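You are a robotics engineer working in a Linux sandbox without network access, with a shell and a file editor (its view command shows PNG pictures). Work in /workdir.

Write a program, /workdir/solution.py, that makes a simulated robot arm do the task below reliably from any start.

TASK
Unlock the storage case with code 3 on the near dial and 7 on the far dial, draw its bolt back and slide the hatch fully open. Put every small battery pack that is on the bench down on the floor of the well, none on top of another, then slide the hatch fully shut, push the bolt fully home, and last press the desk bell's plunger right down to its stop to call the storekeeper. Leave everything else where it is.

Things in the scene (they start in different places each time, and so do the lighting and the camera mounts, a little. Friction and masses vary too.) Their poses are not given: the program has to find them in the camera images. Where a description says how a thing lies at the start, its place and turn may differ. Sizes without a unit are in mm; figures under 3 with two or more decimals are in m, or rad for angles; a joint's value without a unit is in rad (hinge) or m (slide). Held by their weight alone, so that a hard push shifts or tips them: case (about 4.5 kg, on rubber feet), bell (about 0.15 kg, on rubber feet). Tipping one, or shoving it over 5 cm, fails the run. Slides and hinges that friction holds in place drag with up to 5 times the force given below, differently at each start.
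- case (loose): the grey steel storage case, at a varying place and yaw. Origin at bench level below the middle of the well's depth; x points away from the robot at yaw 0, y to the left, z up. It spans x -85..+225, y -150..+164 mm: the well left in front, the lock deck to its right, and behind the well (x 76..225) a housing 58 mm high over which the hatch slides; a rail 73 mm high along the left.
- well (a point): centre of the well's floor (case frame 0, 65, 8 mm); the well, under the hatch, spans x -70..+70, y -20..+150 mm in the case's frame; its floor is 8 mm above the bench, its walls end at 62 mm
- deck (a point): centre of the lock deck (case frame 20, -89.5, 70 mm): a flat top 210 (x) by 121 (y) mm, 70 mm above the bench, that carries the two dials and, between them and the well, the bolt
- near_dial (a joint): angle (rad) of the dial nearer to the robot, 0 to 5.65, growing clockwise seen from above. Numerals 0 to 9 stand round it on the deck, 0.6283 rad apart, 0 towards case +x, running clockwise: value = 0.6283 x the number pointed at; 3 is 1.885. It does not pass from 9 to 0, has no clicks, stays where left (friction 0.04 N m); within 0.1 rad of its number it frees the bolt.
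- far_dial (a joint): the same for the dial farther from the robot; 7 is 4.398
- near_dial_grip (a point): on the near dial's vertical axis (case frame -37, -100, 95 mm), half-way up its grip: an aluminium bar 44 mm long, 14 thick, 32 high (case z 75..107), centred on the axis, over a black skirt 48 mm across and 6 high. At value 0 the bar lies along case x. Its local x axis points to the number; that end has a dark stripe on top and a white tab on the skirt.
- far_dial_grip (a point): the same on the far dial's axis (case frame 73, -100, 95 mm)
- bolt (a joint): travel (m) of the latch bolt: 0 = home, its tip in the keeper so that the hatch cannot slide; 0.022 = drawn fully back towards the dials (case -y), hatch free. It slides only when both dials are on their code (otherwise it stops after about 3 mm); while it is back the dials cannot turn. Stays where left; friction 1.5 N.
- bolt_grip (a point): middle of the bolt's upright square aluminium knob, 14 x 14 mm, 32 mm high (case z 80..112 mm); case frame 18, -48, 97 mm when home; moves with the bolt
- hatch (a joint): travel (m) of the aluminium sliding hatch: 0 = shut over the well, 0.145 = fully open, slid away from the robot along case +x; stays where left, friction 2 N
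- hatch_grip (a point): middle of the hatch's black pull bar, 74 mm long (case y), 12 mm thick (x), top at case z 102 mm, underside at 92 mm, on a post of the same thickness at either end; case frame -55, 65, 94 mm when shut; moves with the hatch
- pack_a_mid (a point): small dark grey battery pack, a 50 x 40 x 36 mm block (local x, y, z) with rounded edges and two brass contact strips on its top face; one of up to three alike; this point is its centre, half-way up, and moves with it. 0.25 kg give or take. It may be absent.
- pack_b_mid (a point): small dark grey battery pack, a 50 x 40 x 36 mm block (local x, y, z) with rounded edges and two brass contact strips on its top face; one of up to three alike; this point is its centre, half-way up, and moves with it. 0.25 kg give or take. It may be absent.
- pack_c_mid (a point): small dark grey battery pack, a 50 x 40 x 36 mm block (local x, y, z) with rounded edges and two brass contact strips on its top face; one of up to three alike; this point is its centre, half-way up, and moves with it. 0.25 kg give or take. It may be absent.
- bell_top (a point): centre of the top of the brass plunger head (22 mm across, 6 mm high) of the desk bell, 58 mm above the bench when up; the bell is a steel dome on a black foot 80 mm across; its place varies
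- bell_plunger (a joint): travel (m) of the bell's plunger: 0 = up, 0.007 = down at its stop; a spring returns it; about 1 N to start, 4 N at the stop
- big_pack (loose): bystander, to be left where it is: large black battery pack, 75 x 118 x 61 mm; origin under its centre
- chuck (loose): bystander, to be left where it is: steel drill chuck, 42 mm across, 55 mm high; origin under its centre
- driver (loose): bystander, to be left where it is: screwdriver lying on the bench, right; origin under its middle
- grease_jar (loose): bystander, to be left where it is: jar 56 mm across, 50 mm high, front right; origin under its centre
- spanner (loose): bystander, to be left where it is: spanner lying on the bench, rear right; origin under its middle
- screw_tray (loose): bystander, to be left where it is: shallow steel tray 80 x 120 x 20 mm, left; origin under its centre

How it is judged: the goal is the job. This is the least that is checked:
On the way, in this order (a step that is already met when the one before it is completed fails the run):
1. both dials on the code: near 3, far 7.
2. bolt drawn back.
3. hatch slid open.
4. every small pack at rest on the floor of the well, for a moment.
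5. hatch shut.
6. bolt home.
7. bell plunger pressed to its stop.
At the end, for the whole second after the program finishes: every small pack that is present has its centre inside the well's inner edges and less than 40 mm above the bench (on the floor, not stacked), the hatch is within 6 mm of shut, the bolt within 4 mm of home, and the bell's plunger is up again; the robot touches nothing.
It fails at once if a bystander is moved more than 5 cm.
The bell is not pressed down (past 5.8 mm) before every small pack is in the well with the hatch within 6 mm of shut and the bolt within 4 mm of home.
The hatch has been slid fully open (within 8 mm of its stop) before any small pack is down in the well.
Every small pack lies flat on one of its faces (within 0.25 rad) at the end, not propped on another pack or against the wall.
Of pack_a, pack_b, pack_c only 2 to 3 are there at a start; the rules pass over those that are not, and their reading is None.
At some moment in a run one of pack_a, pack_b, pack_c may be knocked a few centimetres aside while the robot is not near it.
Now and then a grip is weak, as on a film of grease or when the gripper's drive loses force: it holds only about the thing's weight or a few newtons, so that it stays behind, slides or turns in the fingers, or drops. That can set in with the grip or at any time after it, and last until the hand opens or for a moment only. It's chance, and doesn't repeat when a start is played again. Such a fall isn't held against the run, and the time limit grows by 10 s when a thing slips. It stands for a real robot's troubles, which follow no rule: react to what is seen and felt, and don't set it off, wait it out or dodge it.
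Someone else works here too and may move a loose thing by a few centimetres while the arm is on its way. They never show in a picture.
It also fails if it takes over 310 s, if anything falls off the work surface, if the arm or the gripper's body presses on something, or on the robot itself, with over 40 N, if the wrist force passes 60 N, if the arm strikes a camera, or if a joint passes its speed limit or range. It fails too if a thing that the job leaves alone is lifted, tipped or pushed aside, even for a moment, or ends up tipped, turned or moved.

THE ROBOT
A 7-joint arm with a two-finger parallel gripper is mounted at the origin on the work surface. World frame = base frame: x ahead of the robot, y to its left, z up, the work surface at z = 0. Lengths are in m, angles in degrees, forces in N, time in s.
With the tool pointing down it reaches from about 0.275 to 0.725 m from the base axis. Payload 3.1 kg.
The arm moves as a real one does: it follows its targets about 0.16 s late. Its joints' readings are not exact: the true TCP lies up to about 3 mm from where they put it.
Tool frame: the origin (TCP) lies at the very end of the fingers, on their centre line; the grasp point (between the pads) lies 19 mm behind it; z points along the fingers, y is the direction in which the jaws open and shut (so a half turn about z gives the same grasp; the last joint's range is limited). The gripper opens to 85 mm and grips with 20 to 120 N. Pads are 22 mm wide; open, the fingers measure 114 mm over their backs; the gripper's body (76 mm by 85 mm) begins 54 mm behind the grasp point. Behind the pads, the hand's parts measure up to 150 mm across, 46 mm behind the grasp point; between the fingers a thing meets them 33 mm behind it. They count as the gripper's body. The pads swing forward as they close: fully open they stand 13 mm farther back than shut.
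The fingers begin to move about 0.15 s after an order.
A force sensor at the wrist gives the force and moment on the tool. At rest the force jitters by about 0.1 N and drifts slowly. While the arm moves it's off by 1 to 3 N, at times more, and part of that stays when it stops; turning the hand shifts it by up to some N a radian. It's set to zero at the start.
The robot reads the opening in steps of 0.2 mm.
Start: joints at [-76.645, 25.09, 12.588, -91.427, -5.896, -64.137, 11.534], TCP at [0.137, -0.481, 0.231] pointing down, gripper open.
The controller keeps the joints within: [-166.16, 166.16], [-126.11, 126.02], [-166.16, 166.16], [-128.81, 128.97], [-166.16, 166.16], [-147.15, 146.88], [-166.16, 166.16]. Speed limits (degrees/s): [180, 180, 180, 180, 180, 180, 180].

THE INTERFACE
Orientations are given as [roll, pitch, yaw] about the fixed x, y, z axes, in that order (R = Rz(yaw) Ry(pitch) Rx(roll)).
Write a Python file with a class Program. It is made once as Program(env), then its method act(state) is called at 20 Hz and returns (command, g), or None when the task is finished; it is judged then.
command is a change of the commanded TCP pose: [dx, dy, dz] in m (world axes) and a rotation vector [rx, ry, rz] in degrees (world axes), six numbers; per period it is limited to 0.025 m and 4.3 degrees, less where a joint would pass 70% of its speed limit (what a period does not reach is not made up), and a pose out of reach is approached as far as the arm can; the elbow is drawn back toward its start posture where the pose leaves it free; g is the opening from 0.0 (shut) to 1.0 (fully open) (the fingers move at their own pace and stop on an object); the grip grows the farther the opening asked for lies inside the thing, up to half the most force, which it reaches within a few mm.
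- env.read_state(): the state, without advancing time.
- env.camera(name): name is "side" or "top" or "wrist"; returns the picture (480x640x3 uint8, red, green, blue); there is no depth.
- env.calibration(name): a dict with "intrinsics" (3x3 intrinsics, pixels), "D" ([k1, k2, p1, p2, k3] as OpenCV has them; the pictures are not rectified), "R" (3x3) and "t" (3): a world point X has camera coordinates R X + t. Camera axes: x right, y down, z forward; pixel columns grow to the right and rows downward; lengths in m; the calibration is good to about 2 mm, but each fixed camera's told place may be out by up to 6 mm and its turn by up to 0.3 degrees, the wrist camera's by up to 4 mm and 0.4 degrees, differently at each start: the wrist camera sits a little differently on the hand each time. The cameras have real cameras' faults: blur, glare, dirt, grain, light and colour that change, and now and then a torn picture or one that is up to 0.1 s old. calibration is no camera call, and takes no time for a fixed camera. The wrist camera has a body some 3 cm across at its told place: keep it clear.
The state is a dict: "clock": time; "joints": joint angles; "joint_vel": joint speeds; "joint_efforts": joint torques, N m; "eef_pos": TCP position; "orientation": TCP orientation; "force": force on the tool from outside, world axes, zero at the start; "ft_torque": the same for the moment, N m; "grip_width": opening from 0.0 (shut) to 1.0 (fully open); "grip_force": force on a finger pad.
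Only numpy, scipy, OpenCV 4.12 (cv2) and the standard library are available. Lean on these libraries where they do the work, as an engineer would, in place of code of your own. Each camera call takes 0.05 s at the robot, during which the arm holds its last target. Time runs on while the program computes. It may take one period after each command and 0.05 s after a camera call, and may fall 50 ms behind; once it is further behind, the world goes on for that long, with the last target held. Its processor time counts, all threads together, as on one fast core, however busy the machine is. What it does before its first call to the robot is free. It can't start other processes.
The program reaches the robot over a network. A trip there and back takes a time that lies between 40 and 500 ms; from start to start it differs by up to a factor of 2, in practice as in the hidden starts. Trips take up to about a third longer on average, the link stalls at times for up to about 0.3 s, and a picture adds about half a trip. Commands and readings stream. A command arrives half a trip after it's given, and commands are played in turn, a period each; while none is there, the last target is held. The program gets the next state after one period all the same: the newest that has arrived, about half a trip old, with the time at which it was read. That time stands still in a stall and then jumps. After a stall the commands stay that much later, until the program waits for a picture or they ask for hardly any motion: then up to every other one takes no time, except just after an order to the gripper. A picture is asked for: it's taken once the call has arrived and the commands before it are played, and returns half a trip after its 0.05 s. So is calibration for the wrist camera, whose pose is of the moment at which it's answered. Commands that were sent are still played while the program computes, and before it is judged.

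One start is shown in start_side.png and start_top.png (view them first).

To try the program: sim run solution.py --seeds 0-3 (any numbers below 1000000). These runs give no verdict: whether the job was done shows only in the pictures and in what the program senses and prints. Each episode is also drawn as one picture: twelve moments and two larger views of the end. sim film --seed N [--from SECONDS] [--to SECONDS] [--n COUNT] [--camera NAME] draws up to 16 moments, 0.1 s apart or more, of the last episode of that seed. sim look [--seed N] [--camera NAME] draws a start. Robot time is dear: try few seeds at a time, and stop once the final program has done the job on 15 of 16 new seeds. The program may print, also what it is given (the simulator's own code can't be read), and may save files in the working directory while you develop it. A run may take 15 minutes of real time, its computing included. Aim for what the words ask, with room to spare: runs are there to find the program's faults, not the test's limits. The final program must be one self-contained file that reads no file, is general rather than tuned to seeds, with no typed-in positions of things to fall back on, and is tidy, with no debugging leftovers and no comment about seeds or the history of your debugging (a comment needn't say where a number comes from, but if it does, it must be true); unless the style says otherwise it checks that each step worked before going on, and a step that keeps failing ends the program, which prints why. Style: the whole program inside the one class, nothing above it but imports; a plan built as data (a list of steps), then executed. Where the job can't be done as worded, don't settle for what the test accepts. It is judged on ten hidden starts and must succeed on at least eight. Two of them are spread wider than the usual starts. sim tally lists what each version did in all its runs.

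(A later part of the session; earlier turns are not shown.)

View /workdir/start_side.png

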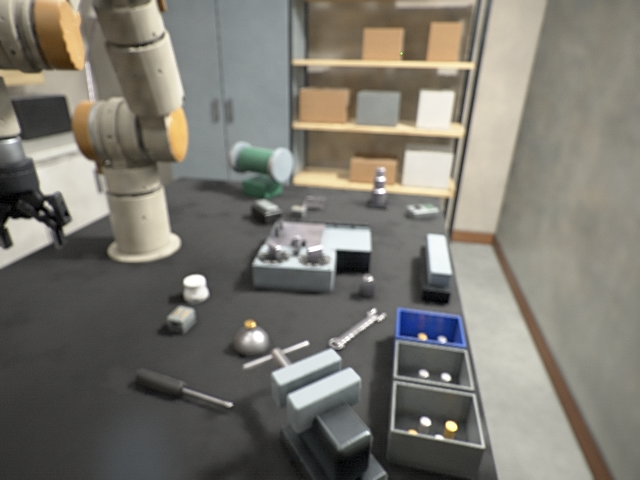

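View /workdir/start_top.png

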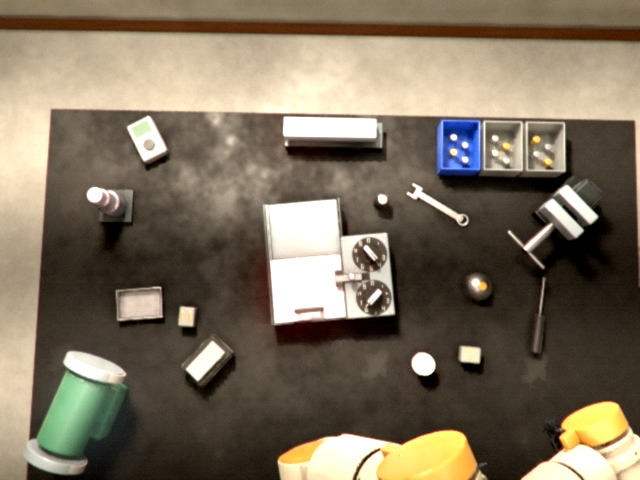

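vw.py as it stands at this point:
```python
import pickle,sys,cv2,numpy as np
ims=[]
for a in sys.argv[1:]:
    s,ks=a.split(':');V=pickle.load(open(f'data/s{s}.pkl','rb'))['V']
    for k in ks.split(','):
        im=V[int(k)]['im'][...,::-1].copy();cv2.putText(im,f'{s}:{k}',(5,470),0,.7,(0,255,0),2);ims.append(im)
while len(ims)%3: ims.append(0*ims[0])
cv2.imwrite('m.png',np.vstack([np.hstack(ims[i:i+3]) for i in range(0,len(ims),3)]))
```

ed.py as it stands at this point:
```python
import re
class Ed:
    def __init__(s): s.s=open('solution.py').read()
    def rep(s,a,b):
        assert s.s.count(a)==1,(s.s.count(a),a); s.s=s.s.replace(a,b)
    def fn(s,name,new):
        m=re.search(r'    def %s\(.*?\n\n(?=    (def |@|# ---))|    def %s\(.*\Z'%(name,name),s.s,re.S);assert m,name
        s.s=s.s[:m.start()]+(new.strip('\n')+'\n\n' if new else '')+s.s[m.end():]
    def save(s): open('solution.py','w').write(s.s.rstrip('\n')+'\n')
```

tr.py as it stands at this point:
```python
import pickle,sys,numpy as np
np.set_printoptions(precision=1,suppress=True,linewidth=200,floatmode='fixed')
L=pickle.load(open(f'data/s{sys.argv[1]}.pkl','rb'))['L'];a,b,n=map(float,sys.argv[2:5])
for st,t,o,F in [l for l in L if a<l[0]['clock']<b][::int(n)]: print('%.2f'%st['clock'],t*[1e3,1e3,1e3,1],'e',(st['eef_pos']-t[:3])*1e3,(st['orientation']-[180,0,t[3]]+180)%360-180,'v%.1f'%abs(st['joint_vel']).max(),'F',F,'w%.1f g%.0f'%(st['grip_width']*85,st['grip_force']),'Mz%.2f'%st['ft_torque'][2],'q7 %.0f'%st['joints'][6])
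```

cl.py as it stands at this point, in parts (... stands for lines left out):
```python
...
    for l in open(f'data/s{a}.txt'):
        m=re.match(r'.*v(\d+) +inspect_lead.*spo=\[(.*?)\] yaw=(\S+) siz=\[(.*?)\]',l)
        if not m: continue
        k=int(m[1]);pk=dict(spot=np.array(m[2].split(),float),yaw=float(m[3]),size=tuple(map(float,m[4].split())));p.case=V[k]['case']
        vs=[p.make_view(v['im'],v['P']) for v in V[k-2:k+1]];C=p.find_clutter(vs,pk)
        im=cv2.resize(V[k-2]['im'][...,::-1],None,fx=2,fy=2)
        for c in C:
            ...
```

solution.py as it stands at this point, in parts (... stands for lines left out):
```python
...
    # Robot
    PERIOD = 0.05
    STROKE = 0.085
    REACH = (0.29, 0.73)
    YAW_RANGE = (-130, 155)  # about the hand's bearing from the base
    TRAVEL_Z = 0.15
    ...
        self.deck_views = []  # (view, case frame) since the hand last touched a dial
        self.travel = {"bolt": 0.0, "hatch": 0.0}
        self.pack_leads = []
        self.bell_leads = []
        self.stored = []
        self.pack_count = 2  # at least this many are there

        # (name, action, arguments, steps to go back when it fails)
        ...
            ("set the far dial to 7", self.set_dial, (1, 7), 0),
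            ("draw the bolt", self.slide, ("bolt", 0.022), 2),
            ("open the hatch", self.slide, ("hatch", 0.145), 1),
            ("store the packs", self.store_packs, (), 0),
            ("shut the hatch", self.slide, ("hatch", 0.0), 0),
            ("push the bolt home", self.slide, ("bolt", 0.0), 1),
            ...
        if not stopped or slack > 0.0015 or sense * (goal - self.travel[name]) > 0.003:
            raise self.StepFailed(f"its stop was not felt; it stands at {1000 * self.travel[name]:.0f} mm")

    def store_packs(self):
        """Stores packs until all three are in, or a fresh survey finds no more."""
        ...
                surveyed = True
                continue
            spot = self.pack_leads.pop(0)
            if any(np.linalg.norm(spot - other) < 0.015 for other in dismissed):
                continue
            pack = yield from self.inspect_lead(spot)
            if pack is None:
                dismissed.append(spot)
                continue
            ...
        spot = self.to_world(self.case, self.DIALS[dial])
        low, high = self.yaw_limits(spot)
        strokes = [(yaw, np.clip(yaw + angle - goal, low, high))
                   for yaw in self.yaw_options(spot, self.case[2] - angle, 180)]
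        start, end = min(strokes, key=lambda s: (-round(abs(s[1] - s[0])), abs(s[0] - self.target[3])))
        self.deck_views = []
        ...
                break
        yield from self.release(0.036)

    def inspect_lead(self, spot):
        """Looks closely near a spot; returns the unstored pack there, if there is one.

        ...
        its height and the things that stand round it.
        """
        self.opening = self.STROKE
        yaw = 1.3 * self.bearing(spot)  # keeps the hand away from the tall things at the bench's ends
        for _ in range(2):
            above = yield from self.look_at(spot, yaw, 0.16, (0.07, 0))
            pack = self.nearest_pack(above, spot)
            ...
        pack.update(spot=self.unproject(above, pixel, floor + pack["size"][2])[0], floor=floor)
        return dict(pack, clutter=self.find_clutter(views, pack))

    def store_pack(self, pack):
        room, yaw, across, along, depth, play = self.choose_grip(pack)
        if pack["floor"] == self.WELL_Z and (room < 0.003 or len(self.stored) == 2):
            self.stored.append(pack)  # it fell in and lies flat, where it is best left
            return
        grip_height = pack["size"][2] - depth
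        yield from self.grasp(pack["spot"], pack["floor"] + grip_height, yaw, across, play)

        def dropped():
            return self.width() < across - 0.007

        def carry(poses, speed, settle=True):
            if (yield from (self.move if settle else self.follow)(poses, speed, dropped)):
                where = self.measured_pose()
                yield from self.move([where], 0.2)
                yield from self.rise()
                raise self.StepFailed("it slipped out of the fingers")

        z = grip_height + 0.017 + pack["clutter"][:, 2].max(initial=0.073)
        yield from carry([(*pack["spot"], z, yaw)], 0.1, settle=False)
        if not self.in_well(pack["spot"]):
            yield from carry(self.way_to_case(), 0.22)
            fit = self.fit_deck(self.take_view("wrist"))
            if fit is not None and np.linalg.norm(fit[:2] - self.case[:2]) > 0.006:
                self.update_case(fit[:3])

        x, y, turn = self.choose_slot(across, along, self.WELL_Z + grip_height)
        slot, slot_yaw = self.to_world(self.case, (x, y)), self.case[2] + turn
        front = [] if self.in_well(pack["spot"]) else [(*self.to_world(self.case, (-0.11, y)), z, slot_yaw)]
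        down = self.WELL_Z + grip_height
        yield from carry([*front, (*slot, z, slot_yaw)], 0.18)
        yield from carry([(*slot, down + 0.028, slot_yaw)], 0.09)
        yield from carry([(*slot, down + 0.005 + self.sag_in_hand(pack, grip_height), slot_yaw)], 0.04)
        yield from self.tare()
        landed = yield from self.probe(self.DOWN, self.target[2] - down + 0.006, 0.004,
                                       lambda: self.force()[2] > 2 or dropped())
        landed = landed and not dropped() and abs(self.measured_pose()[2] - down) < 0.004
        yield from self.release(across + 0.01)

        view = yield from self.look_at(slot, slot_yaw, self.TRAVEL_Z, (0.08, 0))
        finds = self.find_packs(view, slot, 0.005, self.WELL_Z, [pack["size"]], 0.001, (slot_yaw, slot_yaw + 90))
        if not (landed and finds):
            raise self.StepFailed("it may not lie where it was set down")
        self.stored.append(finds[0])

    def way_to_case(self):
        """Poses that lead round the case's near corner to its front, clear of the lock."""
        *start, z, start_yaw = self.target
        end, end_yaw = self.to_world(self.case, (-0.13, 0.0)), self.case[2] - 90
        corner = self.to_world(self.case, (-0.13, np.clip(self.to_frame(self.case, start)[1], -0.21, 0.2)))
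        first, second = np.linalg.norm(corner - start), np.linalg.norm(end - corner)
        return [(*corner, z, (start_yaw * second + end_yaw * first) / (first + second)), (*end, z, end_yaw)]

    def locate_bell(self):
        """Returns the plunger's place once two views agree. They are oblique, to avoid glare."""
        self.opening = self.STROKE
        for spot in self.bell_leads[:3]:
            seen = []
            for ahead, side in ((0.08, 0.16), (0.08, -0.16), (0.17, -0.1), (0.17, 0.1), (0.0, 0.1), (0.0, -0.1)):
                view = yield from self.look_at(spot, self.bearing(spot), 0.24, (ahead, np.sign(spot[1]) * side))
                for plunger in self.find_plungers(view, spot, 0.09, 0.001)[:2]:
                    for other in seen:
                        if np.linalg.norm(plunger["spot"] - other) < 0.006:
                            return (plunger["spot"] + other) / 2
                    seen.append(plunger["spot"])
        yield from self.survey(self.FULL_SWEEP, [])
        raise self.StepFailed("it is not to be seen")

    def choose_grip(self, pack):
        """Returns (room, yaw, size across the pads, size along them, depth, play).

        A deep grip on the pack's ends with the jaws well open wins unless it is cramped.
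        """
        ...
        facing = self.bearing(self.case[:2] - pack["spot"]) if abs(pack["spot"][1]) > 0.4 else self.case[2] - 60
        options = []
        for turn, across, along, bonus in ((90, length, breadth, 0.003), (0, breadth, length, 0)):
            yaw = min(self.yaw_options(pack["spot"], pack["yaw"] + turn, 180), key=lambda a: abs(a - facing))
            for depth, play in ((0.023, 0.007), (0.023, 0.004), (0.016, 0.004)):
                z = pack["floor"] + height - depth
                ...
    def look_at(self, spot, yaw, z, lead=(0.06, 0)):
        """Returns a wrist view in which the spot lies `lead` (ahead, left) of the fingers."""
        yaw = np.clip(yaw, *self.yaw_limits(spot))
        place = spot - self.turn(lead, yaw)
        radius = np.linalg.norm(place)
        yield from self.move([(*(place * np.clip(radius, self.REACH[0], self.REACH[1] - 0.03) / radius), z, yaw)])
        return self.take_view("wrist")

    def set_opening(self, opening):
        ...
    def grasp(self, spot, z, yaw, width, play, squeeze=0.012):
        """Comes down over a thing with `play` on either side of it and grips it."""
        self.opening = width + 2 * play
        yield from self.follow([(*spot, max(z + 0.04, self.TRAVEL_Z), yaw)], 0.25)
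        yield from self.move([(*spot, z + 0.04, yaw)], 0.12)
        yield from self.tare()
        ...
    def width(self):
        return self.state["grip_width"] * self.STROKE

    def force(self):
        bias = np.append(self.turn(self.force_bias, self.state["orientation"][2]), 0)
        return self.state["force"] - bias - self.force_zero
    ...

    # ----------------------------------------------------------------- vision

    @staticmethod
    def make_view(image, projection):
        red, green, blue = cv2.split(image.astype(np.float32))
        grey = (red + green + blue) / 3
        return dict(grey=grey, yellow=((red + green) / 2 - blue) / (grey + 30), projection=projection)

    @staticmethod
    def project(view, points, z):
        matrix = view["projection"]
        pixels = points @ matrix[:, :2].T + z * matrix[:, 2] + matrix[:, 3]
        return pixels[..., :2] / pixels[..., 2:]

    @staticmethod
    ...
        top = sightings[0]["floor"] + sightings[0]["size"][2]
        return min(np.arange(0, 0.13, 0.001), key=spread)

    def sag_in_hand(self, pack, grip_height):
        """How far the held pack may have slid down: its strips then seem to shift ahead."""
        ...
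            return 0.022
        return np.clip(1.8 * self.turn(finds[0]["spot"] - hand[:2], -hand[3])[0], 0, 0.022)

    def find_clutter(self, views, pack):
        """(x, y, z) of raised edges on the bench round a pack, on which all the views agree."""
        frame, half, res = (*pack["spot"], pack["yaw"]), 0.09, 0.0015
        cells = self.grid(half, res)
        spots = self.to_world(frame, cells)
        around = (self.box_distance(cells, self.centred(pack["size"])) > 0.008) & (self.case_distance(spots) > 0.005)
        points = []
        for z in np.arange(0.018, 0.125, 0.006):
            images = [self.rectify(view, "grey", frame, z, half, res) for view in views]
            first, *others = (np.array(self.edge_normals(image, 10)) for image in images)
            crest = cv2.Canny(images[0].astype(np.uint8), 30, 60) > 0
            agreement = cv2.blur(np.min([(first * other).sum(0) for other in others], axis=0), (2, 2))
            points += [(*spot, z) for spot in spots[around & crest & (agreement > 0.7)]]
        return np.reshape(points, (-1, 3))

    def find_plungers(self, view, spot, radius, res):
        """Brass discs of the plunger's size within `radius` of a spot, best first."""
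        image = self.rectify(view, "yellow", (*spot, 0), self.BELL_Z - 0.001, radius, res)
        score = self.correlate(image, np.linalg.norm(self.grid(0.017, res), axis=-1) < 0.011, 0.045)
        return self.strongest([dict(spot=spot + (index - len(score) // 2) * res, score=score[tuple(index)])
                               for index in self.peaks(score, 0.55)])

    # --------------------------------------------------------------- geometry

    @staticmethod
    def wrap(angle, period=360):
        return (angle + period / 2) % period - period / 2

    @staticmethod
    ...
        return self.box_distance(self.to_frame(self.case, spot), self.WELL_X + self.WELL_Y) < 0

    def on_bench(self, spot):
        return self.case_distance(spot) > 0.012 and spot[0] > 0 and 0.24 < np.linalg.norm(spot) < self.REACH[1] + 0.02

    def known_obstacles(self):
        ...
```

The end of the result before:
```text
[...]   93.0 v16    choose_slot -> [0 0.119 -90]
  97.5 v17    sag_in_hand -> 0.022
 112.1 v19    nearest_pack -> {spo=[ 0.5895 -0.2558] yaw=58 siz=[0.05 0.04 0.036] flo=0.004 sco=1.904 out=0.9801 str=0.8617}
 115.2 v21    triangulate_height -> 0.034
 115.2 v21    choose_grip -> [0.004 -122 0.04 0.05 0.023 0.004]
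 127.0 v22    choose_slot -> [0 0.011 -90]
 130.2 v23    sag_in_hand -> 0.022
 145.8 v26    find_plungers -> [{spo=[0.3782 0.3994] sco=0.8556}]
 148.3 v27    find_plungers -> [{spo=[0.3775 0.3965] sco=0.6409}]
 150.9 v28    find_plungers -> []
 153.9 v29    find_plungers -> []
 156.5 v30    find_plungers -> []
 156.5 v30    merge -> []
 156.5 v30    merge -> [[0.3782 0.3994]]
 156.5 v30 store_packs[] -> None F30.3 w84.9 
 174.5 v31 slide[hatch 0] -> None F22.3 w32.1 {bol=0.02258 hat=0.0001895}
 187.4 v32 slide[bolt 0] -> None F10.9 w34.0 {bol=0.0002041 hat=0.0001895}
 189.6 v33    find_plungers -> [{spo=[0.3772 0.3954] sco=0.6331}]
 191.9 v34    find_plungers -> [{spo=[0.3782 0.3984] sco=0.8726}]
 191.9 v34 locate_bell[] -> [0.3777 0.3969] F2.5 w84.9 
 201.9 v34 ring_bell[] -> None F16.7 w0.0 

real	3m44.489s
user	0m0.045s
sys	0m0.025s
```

```bash
cd /workdir; grep -hE "0.04 0.03|grasp" data/s{9,11,18,37}.txt | cut -c1-130 | awk '/0.04 0.03/{a=$0} /grasp.* 0.0(13|2) /{print a; print}'; python3 cl.py 9 11 18 37; mv m.png m0.png; python3 vw.py 37:17,23,24 11:31 18:31 9:26
```

View /workdir/m0.png

View /workdir/m.png

```text
  91.4 v16 probe[[ 0.  0. -1.] 0.04 0.03 ] -> False F0.8 w54.0 [  0.5813  -0.3917   0.0131 -87.9999]
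  92.5 v16 grasp[[ 0.5814 -0.3918] 0.013 -88 0.04 0.007] -> None F8.9 w38.7 
 123.5 v23 probe[[ 0.  0. -1.] 0.04 0.03 ] -> False F0.7 w63.9 [  0.3906   0.3145   0.0131 -21.0004]
 124.6 v23 grasp[[0.3906 0.3145] 0.013 -21 0.05 0.007] -> None F12.3 w48.6 
  90.9 v16 probe[[ 0.  0. -1.] 0.04 0.03 ] -> False F0.6 w63.9 [ 0.4173  0.3326  0.0131 25.8636]
  92.0 v16 grasp[[0.4164 0.3335] 0.013 26 0.05 0.007] -> None F9.0 w48.6 
 119.8 v22 probe[[ 0.  0. -1.] 0.04 0.03 ] -> False F0.6 w63.9 [ 0.5836  0.3065  0.0131 -2.996 ]
 120.9 v22 grasp[[0.5835 0.3064] 0.013 -3 0.05 0.007] -> None F8.4 w48.6 
 146.8 v28 probe[[ 0.  0. -1.] 0.04 0.03 ] -> False F0.8 w58.0 [   0.3563   -0.2299    0.0136 -128.0009]
 148.1 v28 grasp[[ 0.3565 -0.23  ] 0.013 -128 0.05 0.004] -> None F19.9 w48.6 
  89.4 v16 probe[[ 0.  0. -1.] 0.04 0.03 ] -> False F0.6 w63.9 [  0.3672  -0.3981   0.0131 -52.004 ]
  90.5 v16 grasp[[ 0.3672 -0.3984] 0.013 -52 0.05 0.007] -> None F13.0 w48.6 
 119.9 v22 probe[[ 0.  0. -1.] 0.04 0.03 ] -> False F0.7 w54.0 [ 0.3827  0.227   0.0128 -9.0318]
 121.0 v22 grasp[[0.3827 0.2268] 0.013 -9 0.04 0.007] -> None F11.3 w38.7 
 146.6 v28 probe[[ 0.  0. -1.] 0.04 0.03 ] -> False F0.9 w63.9 [ 0.6264 -0.3096  0.013  21.9952]
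 147.7 v28 grasp[[ 0.6263 -0.3097] 0.013 22 0.05 0.007] -> None F20.8 w48.6 
  87.2 v15 probe[[ 0.  0. -1.] 0.04 0.03 ] -> False F0.7 w47.9 [ 0.5234  0.3419  0.0132 58.0008]
  88.3 v15 grasp[[0.5231 0.342 ] 0.013 58 0.04 0.004] -> None F3.2 w38.7 
 121.2 v21 probe[[ 0.  0. -1.] 0.04 0.03 ] -> False F0.9 w47.9 [   0.5894   -0.2556    0.0128 -122.0026]
 122.2 v21 grasp[[ 0.5894 -0.2557] 0.013 -122 0.04 0.004] -> None F4.4 w38.7
```

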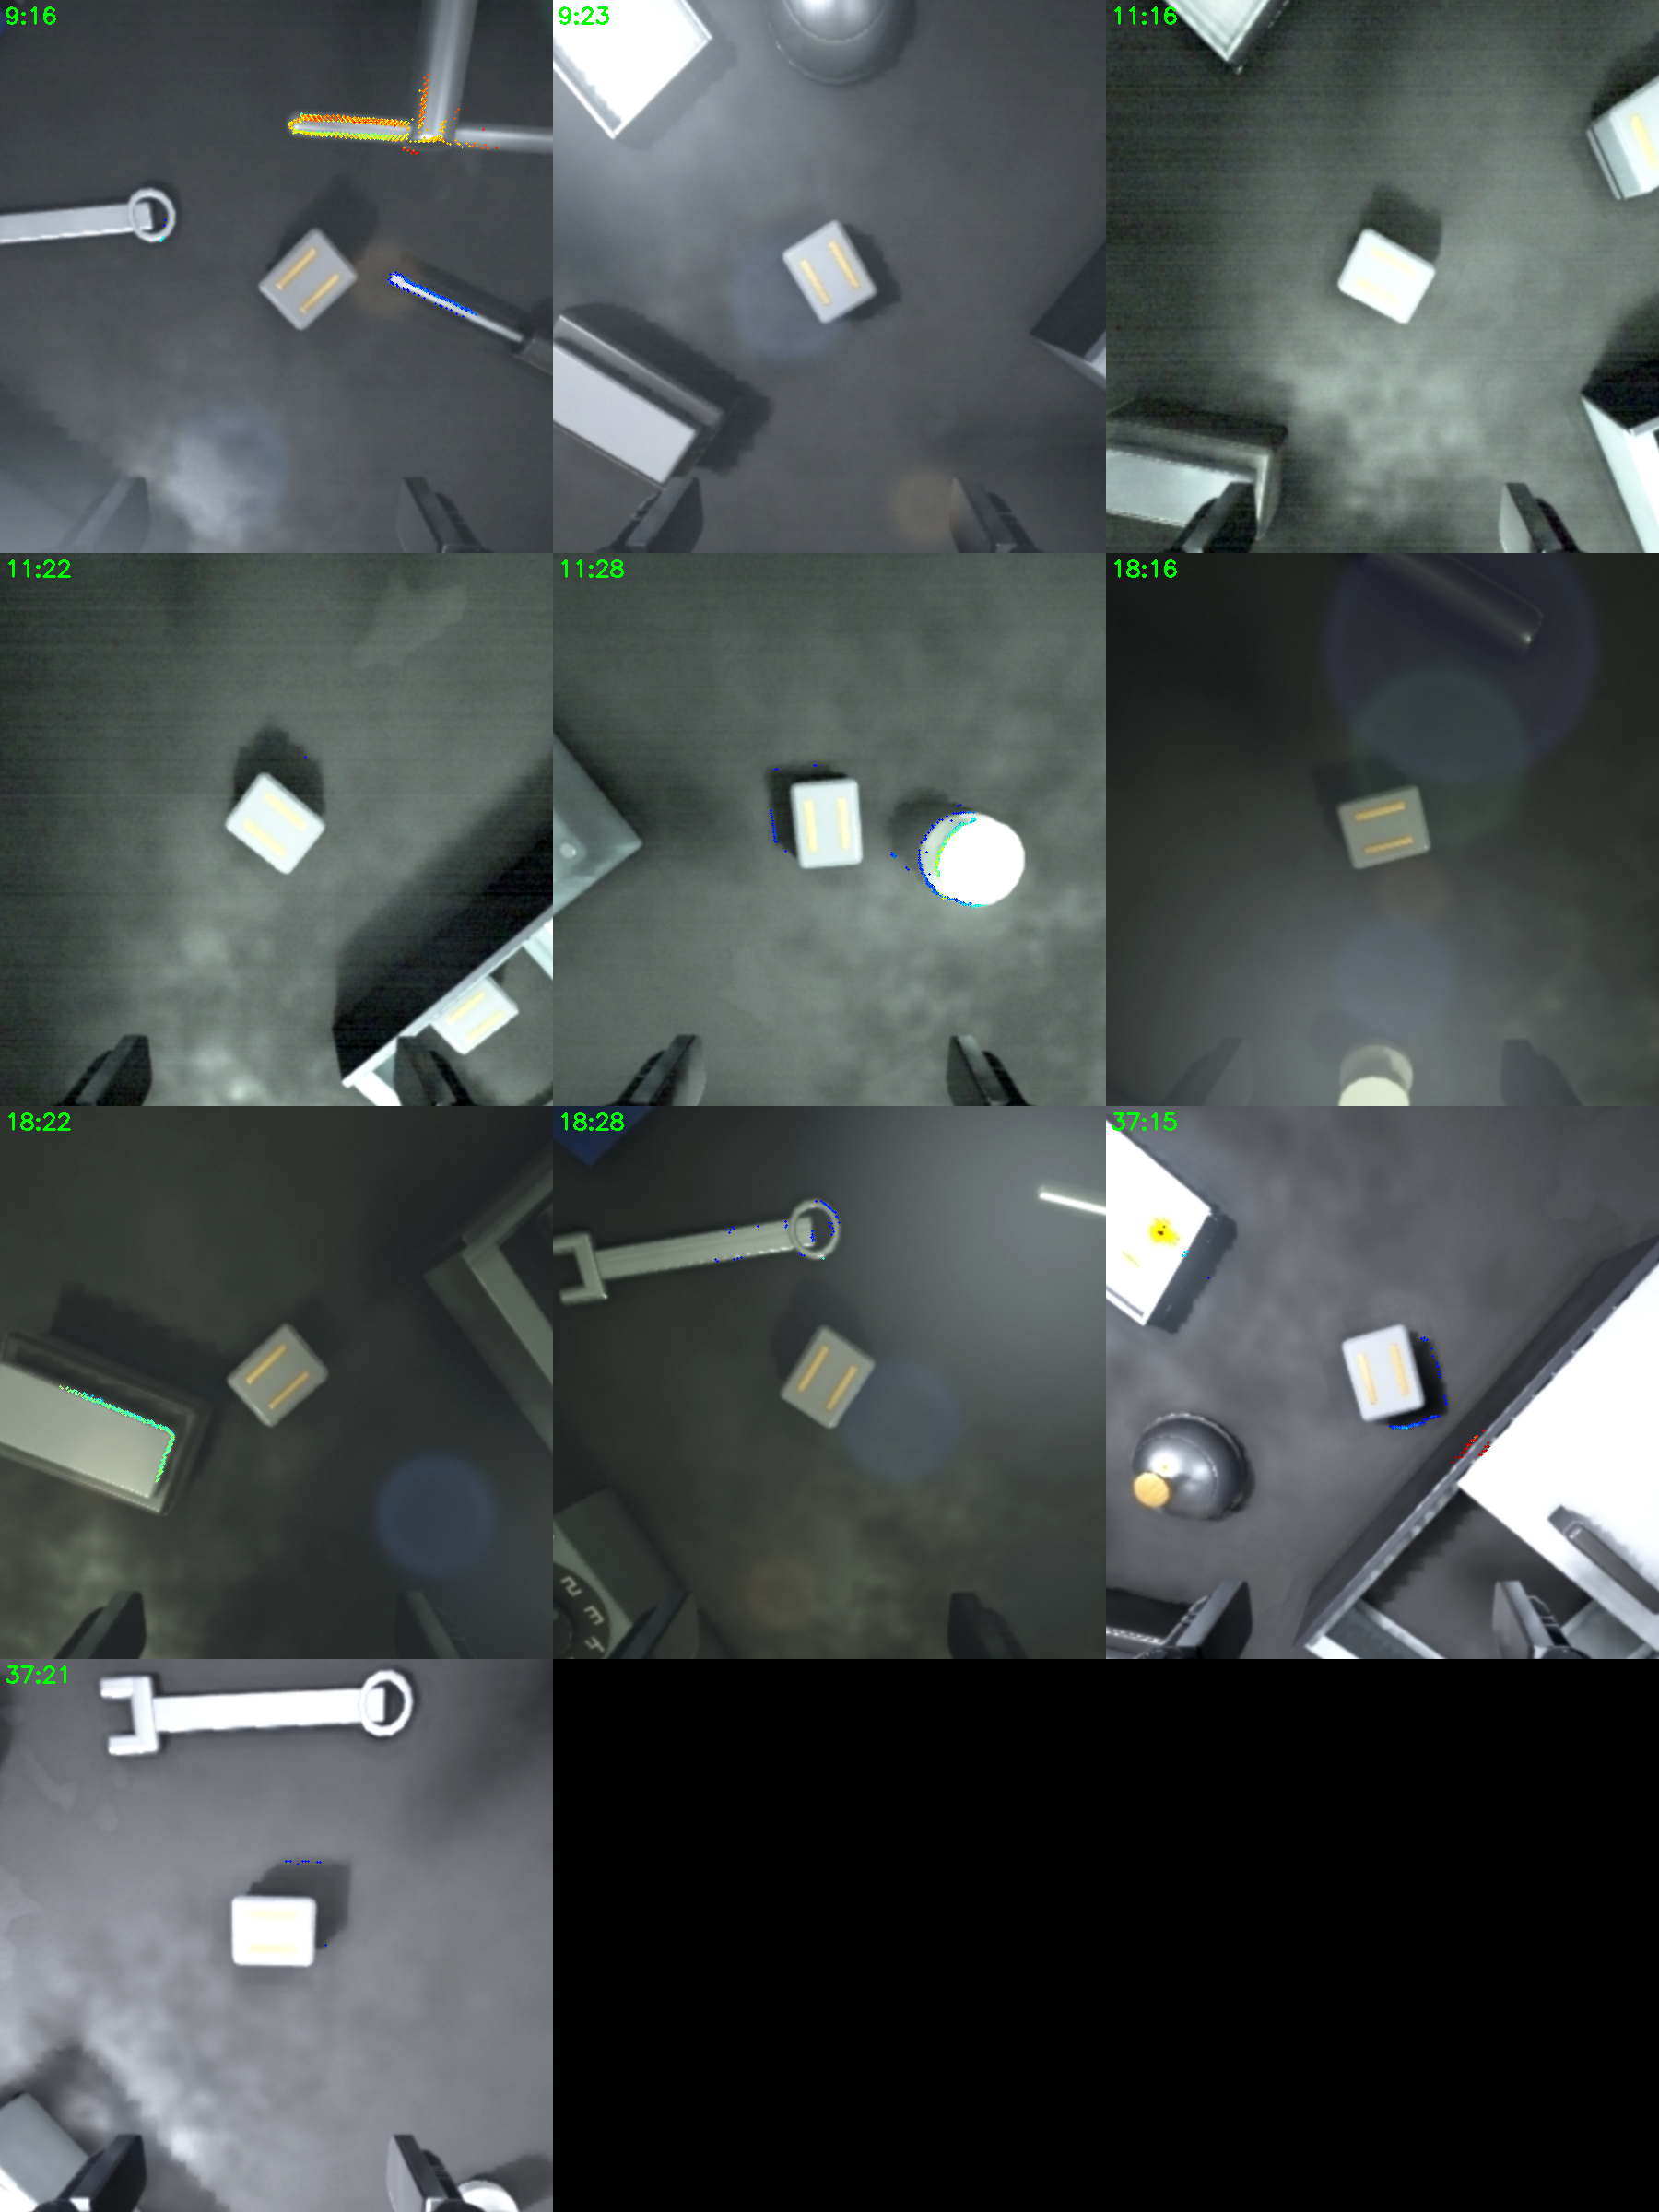

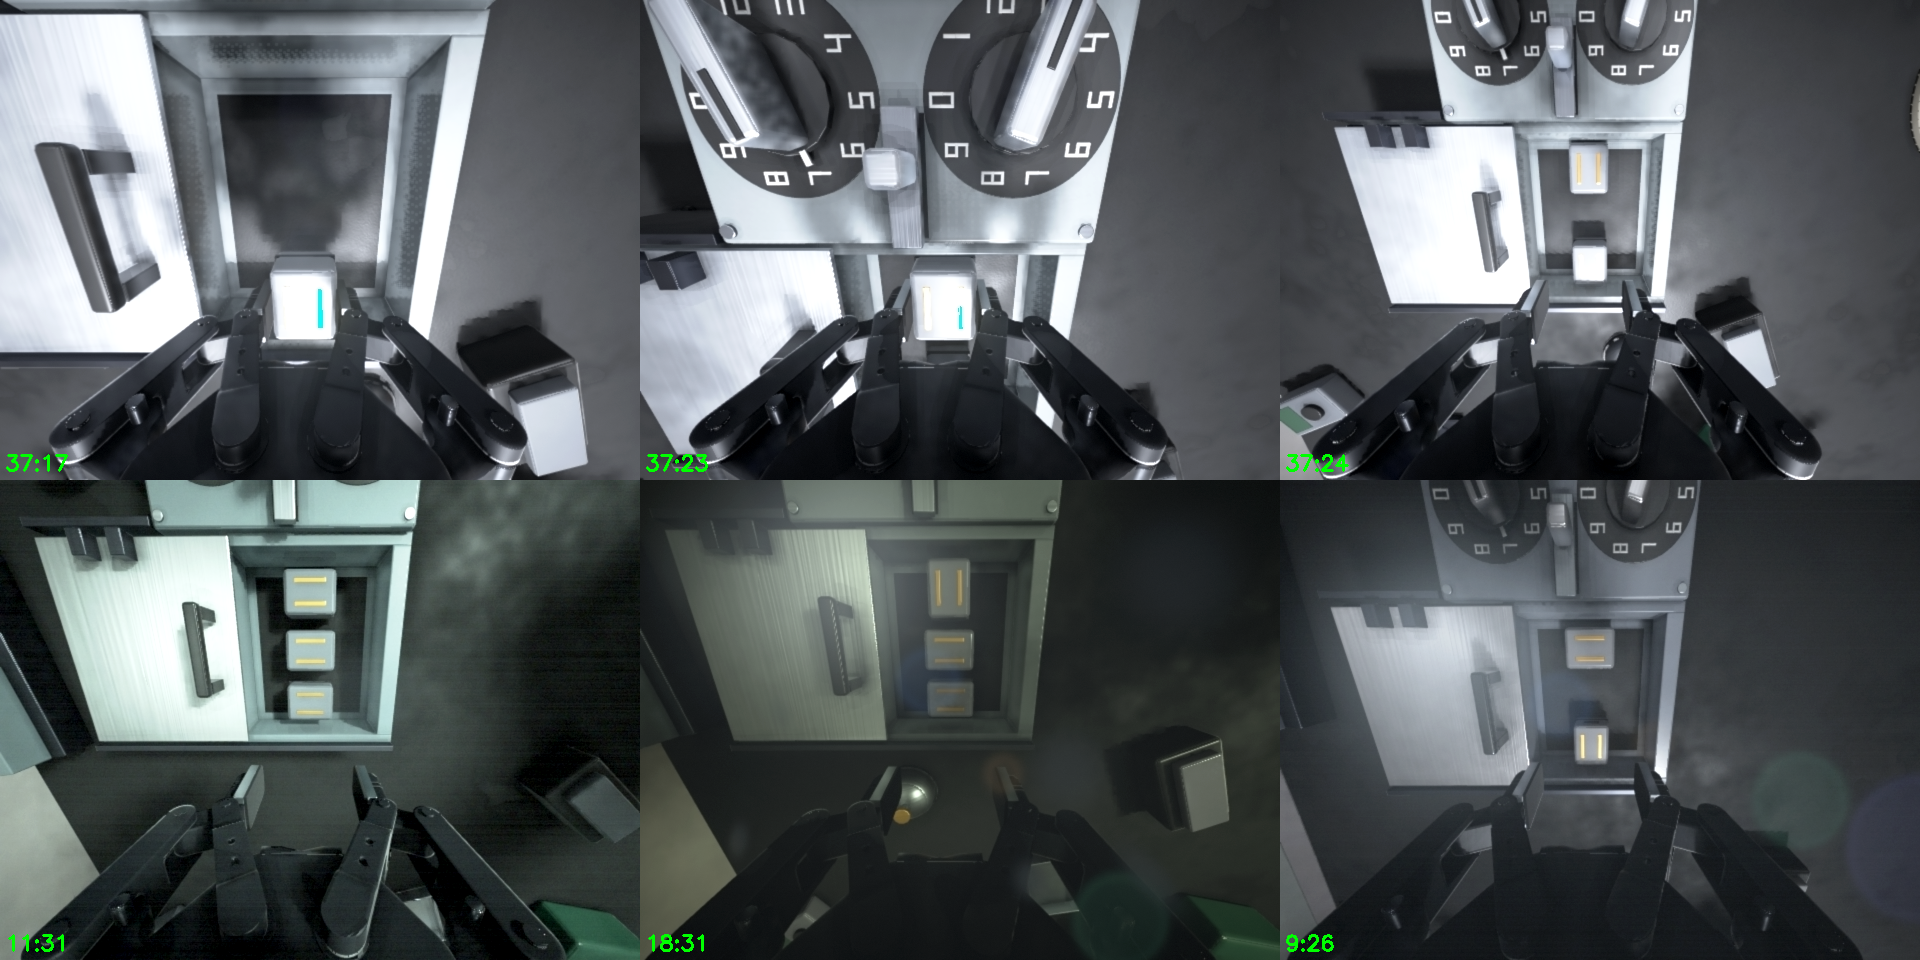

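```bash
cd /workdir; python3 - <<'E'
from ed import Ed
e=Ed()
e.fn('find_clutter','''
    def find_clutter(self, views, pack):
        """(x, y, z) of raised edges round a pack, each at the height where the views agree best."""
        frame, top = (*pack["spot"], pack["yaw"]), pack["floor"] + pack["size"][2]
        cells = self.grid(0.115, 0.0012)
        pixels = self.project(views[0], self.to_world(frame, cells), top).reshape(-1, 2)
        gains = [80 / max(np.median(self.sample(view, cells + pack["spot"], 0)), 25) for view in views]
        heights, layers, agreement = np.arange(-0.01, 0.13, 0.005), [], []
        for z in heights:
            layers.append(self.unproject(views[0], pixels, z).reshape(cells.shape))
            images = [self.sample(view, layers[-1], z) * gain for view, gain in zip(views, gains)]
            first, second, third = (np.array(self.edge_normals(image, 10)) for image in images)
            agreement.append(cv2.blur((first * second + second * third + third * first).sum(0) / 3, (5, 5)))
        edges = cv2.Canny(cv2.convertScaleAbs(cv2.blur(images[0], (3, 3))), 25, 50) > 0
        edges &= (np.max(agreement, axis=0) > 0.45) & (self.box_distance(cells, self.centred(pack["size"])) > 0.008)
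        rows, columns = np.nonzero(edges)
        levels = np.argmax(agreement, axis=0)[edges]
        points = np.c_[np.array(layers)[levels, rows, columns], heights[levels] + 0.004]
        return points[(points[:, 2] > 0.016) & (self.case_distance(points[:, :2]) > 0.008)]
''')
e.fn('store_pack','''
    def store_pack(self, pack):
        room, yaw, across, along, depth, play = self.choose_grip(pack)
        grip_height = pack["size"][2] - depth
        slot = self.choose_slot(across, along, self.WELL_Z + grip_height)
        if pack["floor"] == self.WELL_Z:
            in_place = abs(self.to_frame(self.case, pack["spot"])[1] - slot[1]) < 0.007
            if in_place or room < 0.003 or len(self.stored) == 2:
                self.stored.append(pack)  # it lies flat in the well, and is best left there
                return
        self.opening = across + 2 * play
        yield from self.hover_over(pack, yaw)
        yield from self.grasp(pack["spot"], pack["floor"] + grip_height, yaw, across, play)
        held = dict(size=pack["size"], width=across, grip_height=grip_height)
        yield from self.bring_to_slot(held, slot, grip_height + 0.015 + pack["clutter"][:, 2].max(initial=0.075))
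        yield from self.set_down(held)

    def hover_over(self, pack, yaw):
        """Takes a last look from just above a pack, in case it has been moved meanwhile."""
        spot, top = pack["spot"], pack["floor"] + pack["size"][2]
        yield from self.follow([(*spot, self.TRAVEL_Z, yaw)], 0.25)
        yield from self.move([(*spot, top + 0.06, yaw)], 0.15)
        finds = self.find_packs(self.take_view("wrist"), spot, 0.004, pack["floor"], [pack["size"]], 0.001,
                                [pack["yaw"]])
        if not finds and not self.times_near(self.doubts, spot, 0.004):
            self.doubts.append(spot)
            yield from self.rise()
            raise self.StepFailed("it is no longer seen in its place")

    def carry(self, held, poses, speed, settle=True):
        if (yield from (self.move if settle else self.follow)(poses, speed, lambda: self.has_lost(held))):
            yield from self.move([self.measured_pose()], 0.2)
            yield from self.rise()
            raise self.StepFailed("it slipped out of the fingers")

    def bring_to_slot(self, held, slot, z):
        """Carries a pack round the case's corner and in from the front, clear of the lock."""
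        start, yaw = self.target[:2], self.target[3]
        outside = not self.in_well(start)
        yield from self.carry(held, [(*start, z, yaw)], 0.1, settle=False)
        if outside:
            side = np.clip(self.to_frame(self.case, start)[1], -0.21, 0.2)
            corner, gate = (self.within_reach(self.to_world(self.case, (-0.13, y))) for y in (side, 0))
            legs, gate_yaw = np.linalg.norm([gate - corner, corner - start], axis=1), self.case[2] - 90
            corner_yaw = np.average((yaw, gate_yaw), weights=legs + 0.001)
            yield from self.carry(held, [(*corner, z, corner_yaw), (*gate, z, gate_yaw)], 0.22)
            fit = self.fit_deck(self.take_view("wrist"))
            if fit is not None and np.linalg.norm(fit[:2] - self.case[:2]) > 0.006:
                self.update_case(fit[:3])
        spot, front = self.to_world(self.case, slot[:2]), self.within_reach(self.to_world(self.case, (-0.11, slot[1])))
        yaw = self.nearest_yaw(front, self.case[2] + slot[2], self.target[3])
        yield from self.carry(held, [(*place, z, yaw) for place in ([front, spot] if outside else [spot])], 0.18)

    def set_down(self, held):
        """Lowers a pack until the floor is felt, lets go and checks that it lies there."""
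        spot, yaw, down = self.target[:2], self.target[3], self.WELL_Z + held["grip_height"]
        yield from self.carry(held, [(*spot, down + 0.026, yaw)], 0.09)
        landing = down + self.sag_in_hand(held) + 0.003
        yield from self.tare()
        for z, speed in ((landing, 0.006), (down - 0.005, 0.003)):
            if (yield from self.probe(self.DOWN, self.target[2] - z, speed,
                                      lambda: self.force()[2] > 3.5 or self.has_lost(held))):
                break
        landed = self.measured_pose()[2] < landing + 0.002
        yield from self.release(held["width"] + 0.01)
        view = yield from self.look_at(spot, yaw, self.TRAVEL_Z, (0.08, 0))
        finds = self.find_packs(view, spot, 0.005, self.WELL_Z, [held["size"]], 0.001, (yaw, yaw + 90))
        if not (landed and finds):
            raise self.StepFailed("it may not lie where it was set down")
        self.stored.append(finds[0])
''')
e.fn('way_to_case','')
e.fn('sag_in_hand','''
    def sag_in_hand(self, held):
        """How far the held pack may have slid down: its strips then seem to shift ahead."""
        view, hand, most = self.take_view("wrist"), self.measured_pose(), 0.022
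        finds = self.find_packs(view, hand[:2], 0.016, hand[2] - held["grip_height"], [held["size"]], 0.0007,
                                (hand[3], hand[3] + 90))
        if not finds or finds[0]["strips"] < 0.45:
            return most
        return np.clip(1.8 * self.turn(finds[0]["spot"] - hand[:2], -hand[3])[0], 0, most)
''')
e.rep('''min(self.yaw_options(pack["spot"], pack["yaw"] + turn, 180), key=lambda a: abs(a - facing))''','''self.nearest_yaw(pack["spot"], pack["yaw"] + turn, facing)''')
e.fn('yaw_options','''
    def yaw_options(self, spot, yaw):
        """The yaws within the last joint's range that give the same grip."""
        low, high = self.yaw_limits(spot)
        return np.arange(low + (yaw - low) % 180, high, 180)

    def nearest_yaw(self, spot, yaw, wanted):
        return min(self.yaw_options(spot, yaw), key=lambda option: abs(option - wanted))

    def within_reach(self, place):
        radius = np.linalg.norm(place)
        return place * np.clip(radius, *self.REACH) / radius
''')
e.rep("self.case[2] - angle, 180)]","self.case[2] - angle)]")
e.rep('''        place = spot - self.turn(lead, yaw)
        radius = np.linalg.norm(place)
        yield from self.move([(*(place * np.clip(radius, self.REACH[0], self.REACH[1] - 0.03) / radius), z, yaw)])
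''','''        yield from self.move([(*self.within_reach(spot - self.turn(lead, yaw)), z, yaw)])
''')
e.rep("REACH = (0.29, 0.73)","REACH = (0.29, 0.7)")
e.rep("0.24 < np.linalg.norm(spot) < self.REACH[1] + 0.02","0.22 < np.linalg.norm(spot) < 0.78")
e.rep("max(z + 0.04, self.TRAVEL_Z), yaw)], 0.25)","self.target[2], yaw)], 0.25)")
e.rep('''    def force(self):''','''    def has_lost(self, held):
        return self.width() < held["width"] - 0.007

    def force(self):''')
e.rep('''        self.bell_leads = []
''','''        self.bell_leads = []
        self.doubts = []  # places where a last look missed the pack; a second finding there is trusted
''')
e.rep('''            if any(np.linalg.norm(spot - other) < 0.015 for other in dismissed):
                continue
            pack = yield from self.inspect_lead(spot)
''','''            visits = self.times_near(dismissed, spot, 0.015)
            if visits == 2:
                continue
            # Facing outwards keeps the hand away from the tall things at the bench's ends.
            pack = yield from self.inspect_lead(spot, 1.3 * self.bearing(spot) + np.copysign(45 * visits, spot[1]))
''')
e.rep("visits == 2","visits >= 2")
e.rep("def inspect_lead(self, spot):","def inspect_lead(self, spot, yaw):")
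e.rep('''        yaw = 1.3 * self.bearing(spot)  # keeps the hand away from the tall things at the bench's ends
''','')
e.rep('''    @staticmethod
    def turn(''','''    @staticmethod
    def times_near(spots, spot, distance):
        return sum(np.linalg.norm(spot - other) < distance for other in spots)

    @staticmethod
    def turn(''')
e.rep('''def wrap(angle, period=360):
        return (angle + period / 2) % period - period / 2''','''def wrap(angle):
        return (angle + 180) % 360 - 180''')
e.save()
E
sed -i "s/pk=dict(spot/pk=dict(floor=0,spot/" cl.py; time python3 cl.py 9 11 18 37; python3 tr.py 9 81.1 81.5 2; python3 tr.py 18 78.7 79.1 2
```

View /workdir/m.png

```text
81.14 [ 545.6 -335.1  160.0  -42.4] e [15.4 74.4  0.0] [ 0.3 -0.2 -7.5] v53.2 F [0.3 0.3 1.1] w84.9 g0 Mz0.01 q7 42
81.25 [ 545.6 -335.1  160.0  -42.4] e [ 9.2 43.5  1.6] [ 0.2 -0.2 -4.5] v49.1 F [ 0.4 -0.4 -0.5] w84.9 g0 Mz0.01 q7 36
81.35 [ 545.6 -335.1  160.0  -42.4] e [ 3.7 18.1  2.8] [ 0.2 -0.3 -2.4] v34.2 F [ 0.5 -1.2 -0.1] w84.9 g0 Mz-0.01 q7 32
81.45 [ 545.6 -335.1  160.0  -42.4] e [0.2 3.3 3.3] [ 0.2 -0.3 -1.2] v15.7 F [-0.1 -1.3 -0.1] w84.9 g0 Mz0.00 q7 30
78.72 [ 317.8 -336.7  159.2  -67.5] e [73.8 89.0 -2.5] [ 0.2 -0.1 -6.2] v55.0 F [-0.4  0.3  0.3] w84.9 g0 Mz-0.00 q7 55
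78.83 [ 308.4 -348.4  159.9  -66.6] e [63.3 75.1 -1.7] [ 0.2 -0.1 -5.2] v55.1 F [-0.4 -0.1  0.3] w84.9 g0 Mz0.00 q7 49
78.92 [ 306.6 -350.7  160.0  -66.5] e [46.8 54.0 -0.9] [ 0.3 -0.2 -3.7] v54.6 F [ 0.5 -0.1  0.1] w84.9 g0 Mz0.01 q7 43
79.02 [ 306.6 -350.7  160.0  -66.5] e [28.4 33.9 -0.6] [ 0.2 -0.1 -2.2] v49.7 F [-0.2 -0.0  0.6] w84.9 g0 Mz-0.01 q7 38

real	0m4.572s
user	0m5.001s
sys	0m0.151s
```

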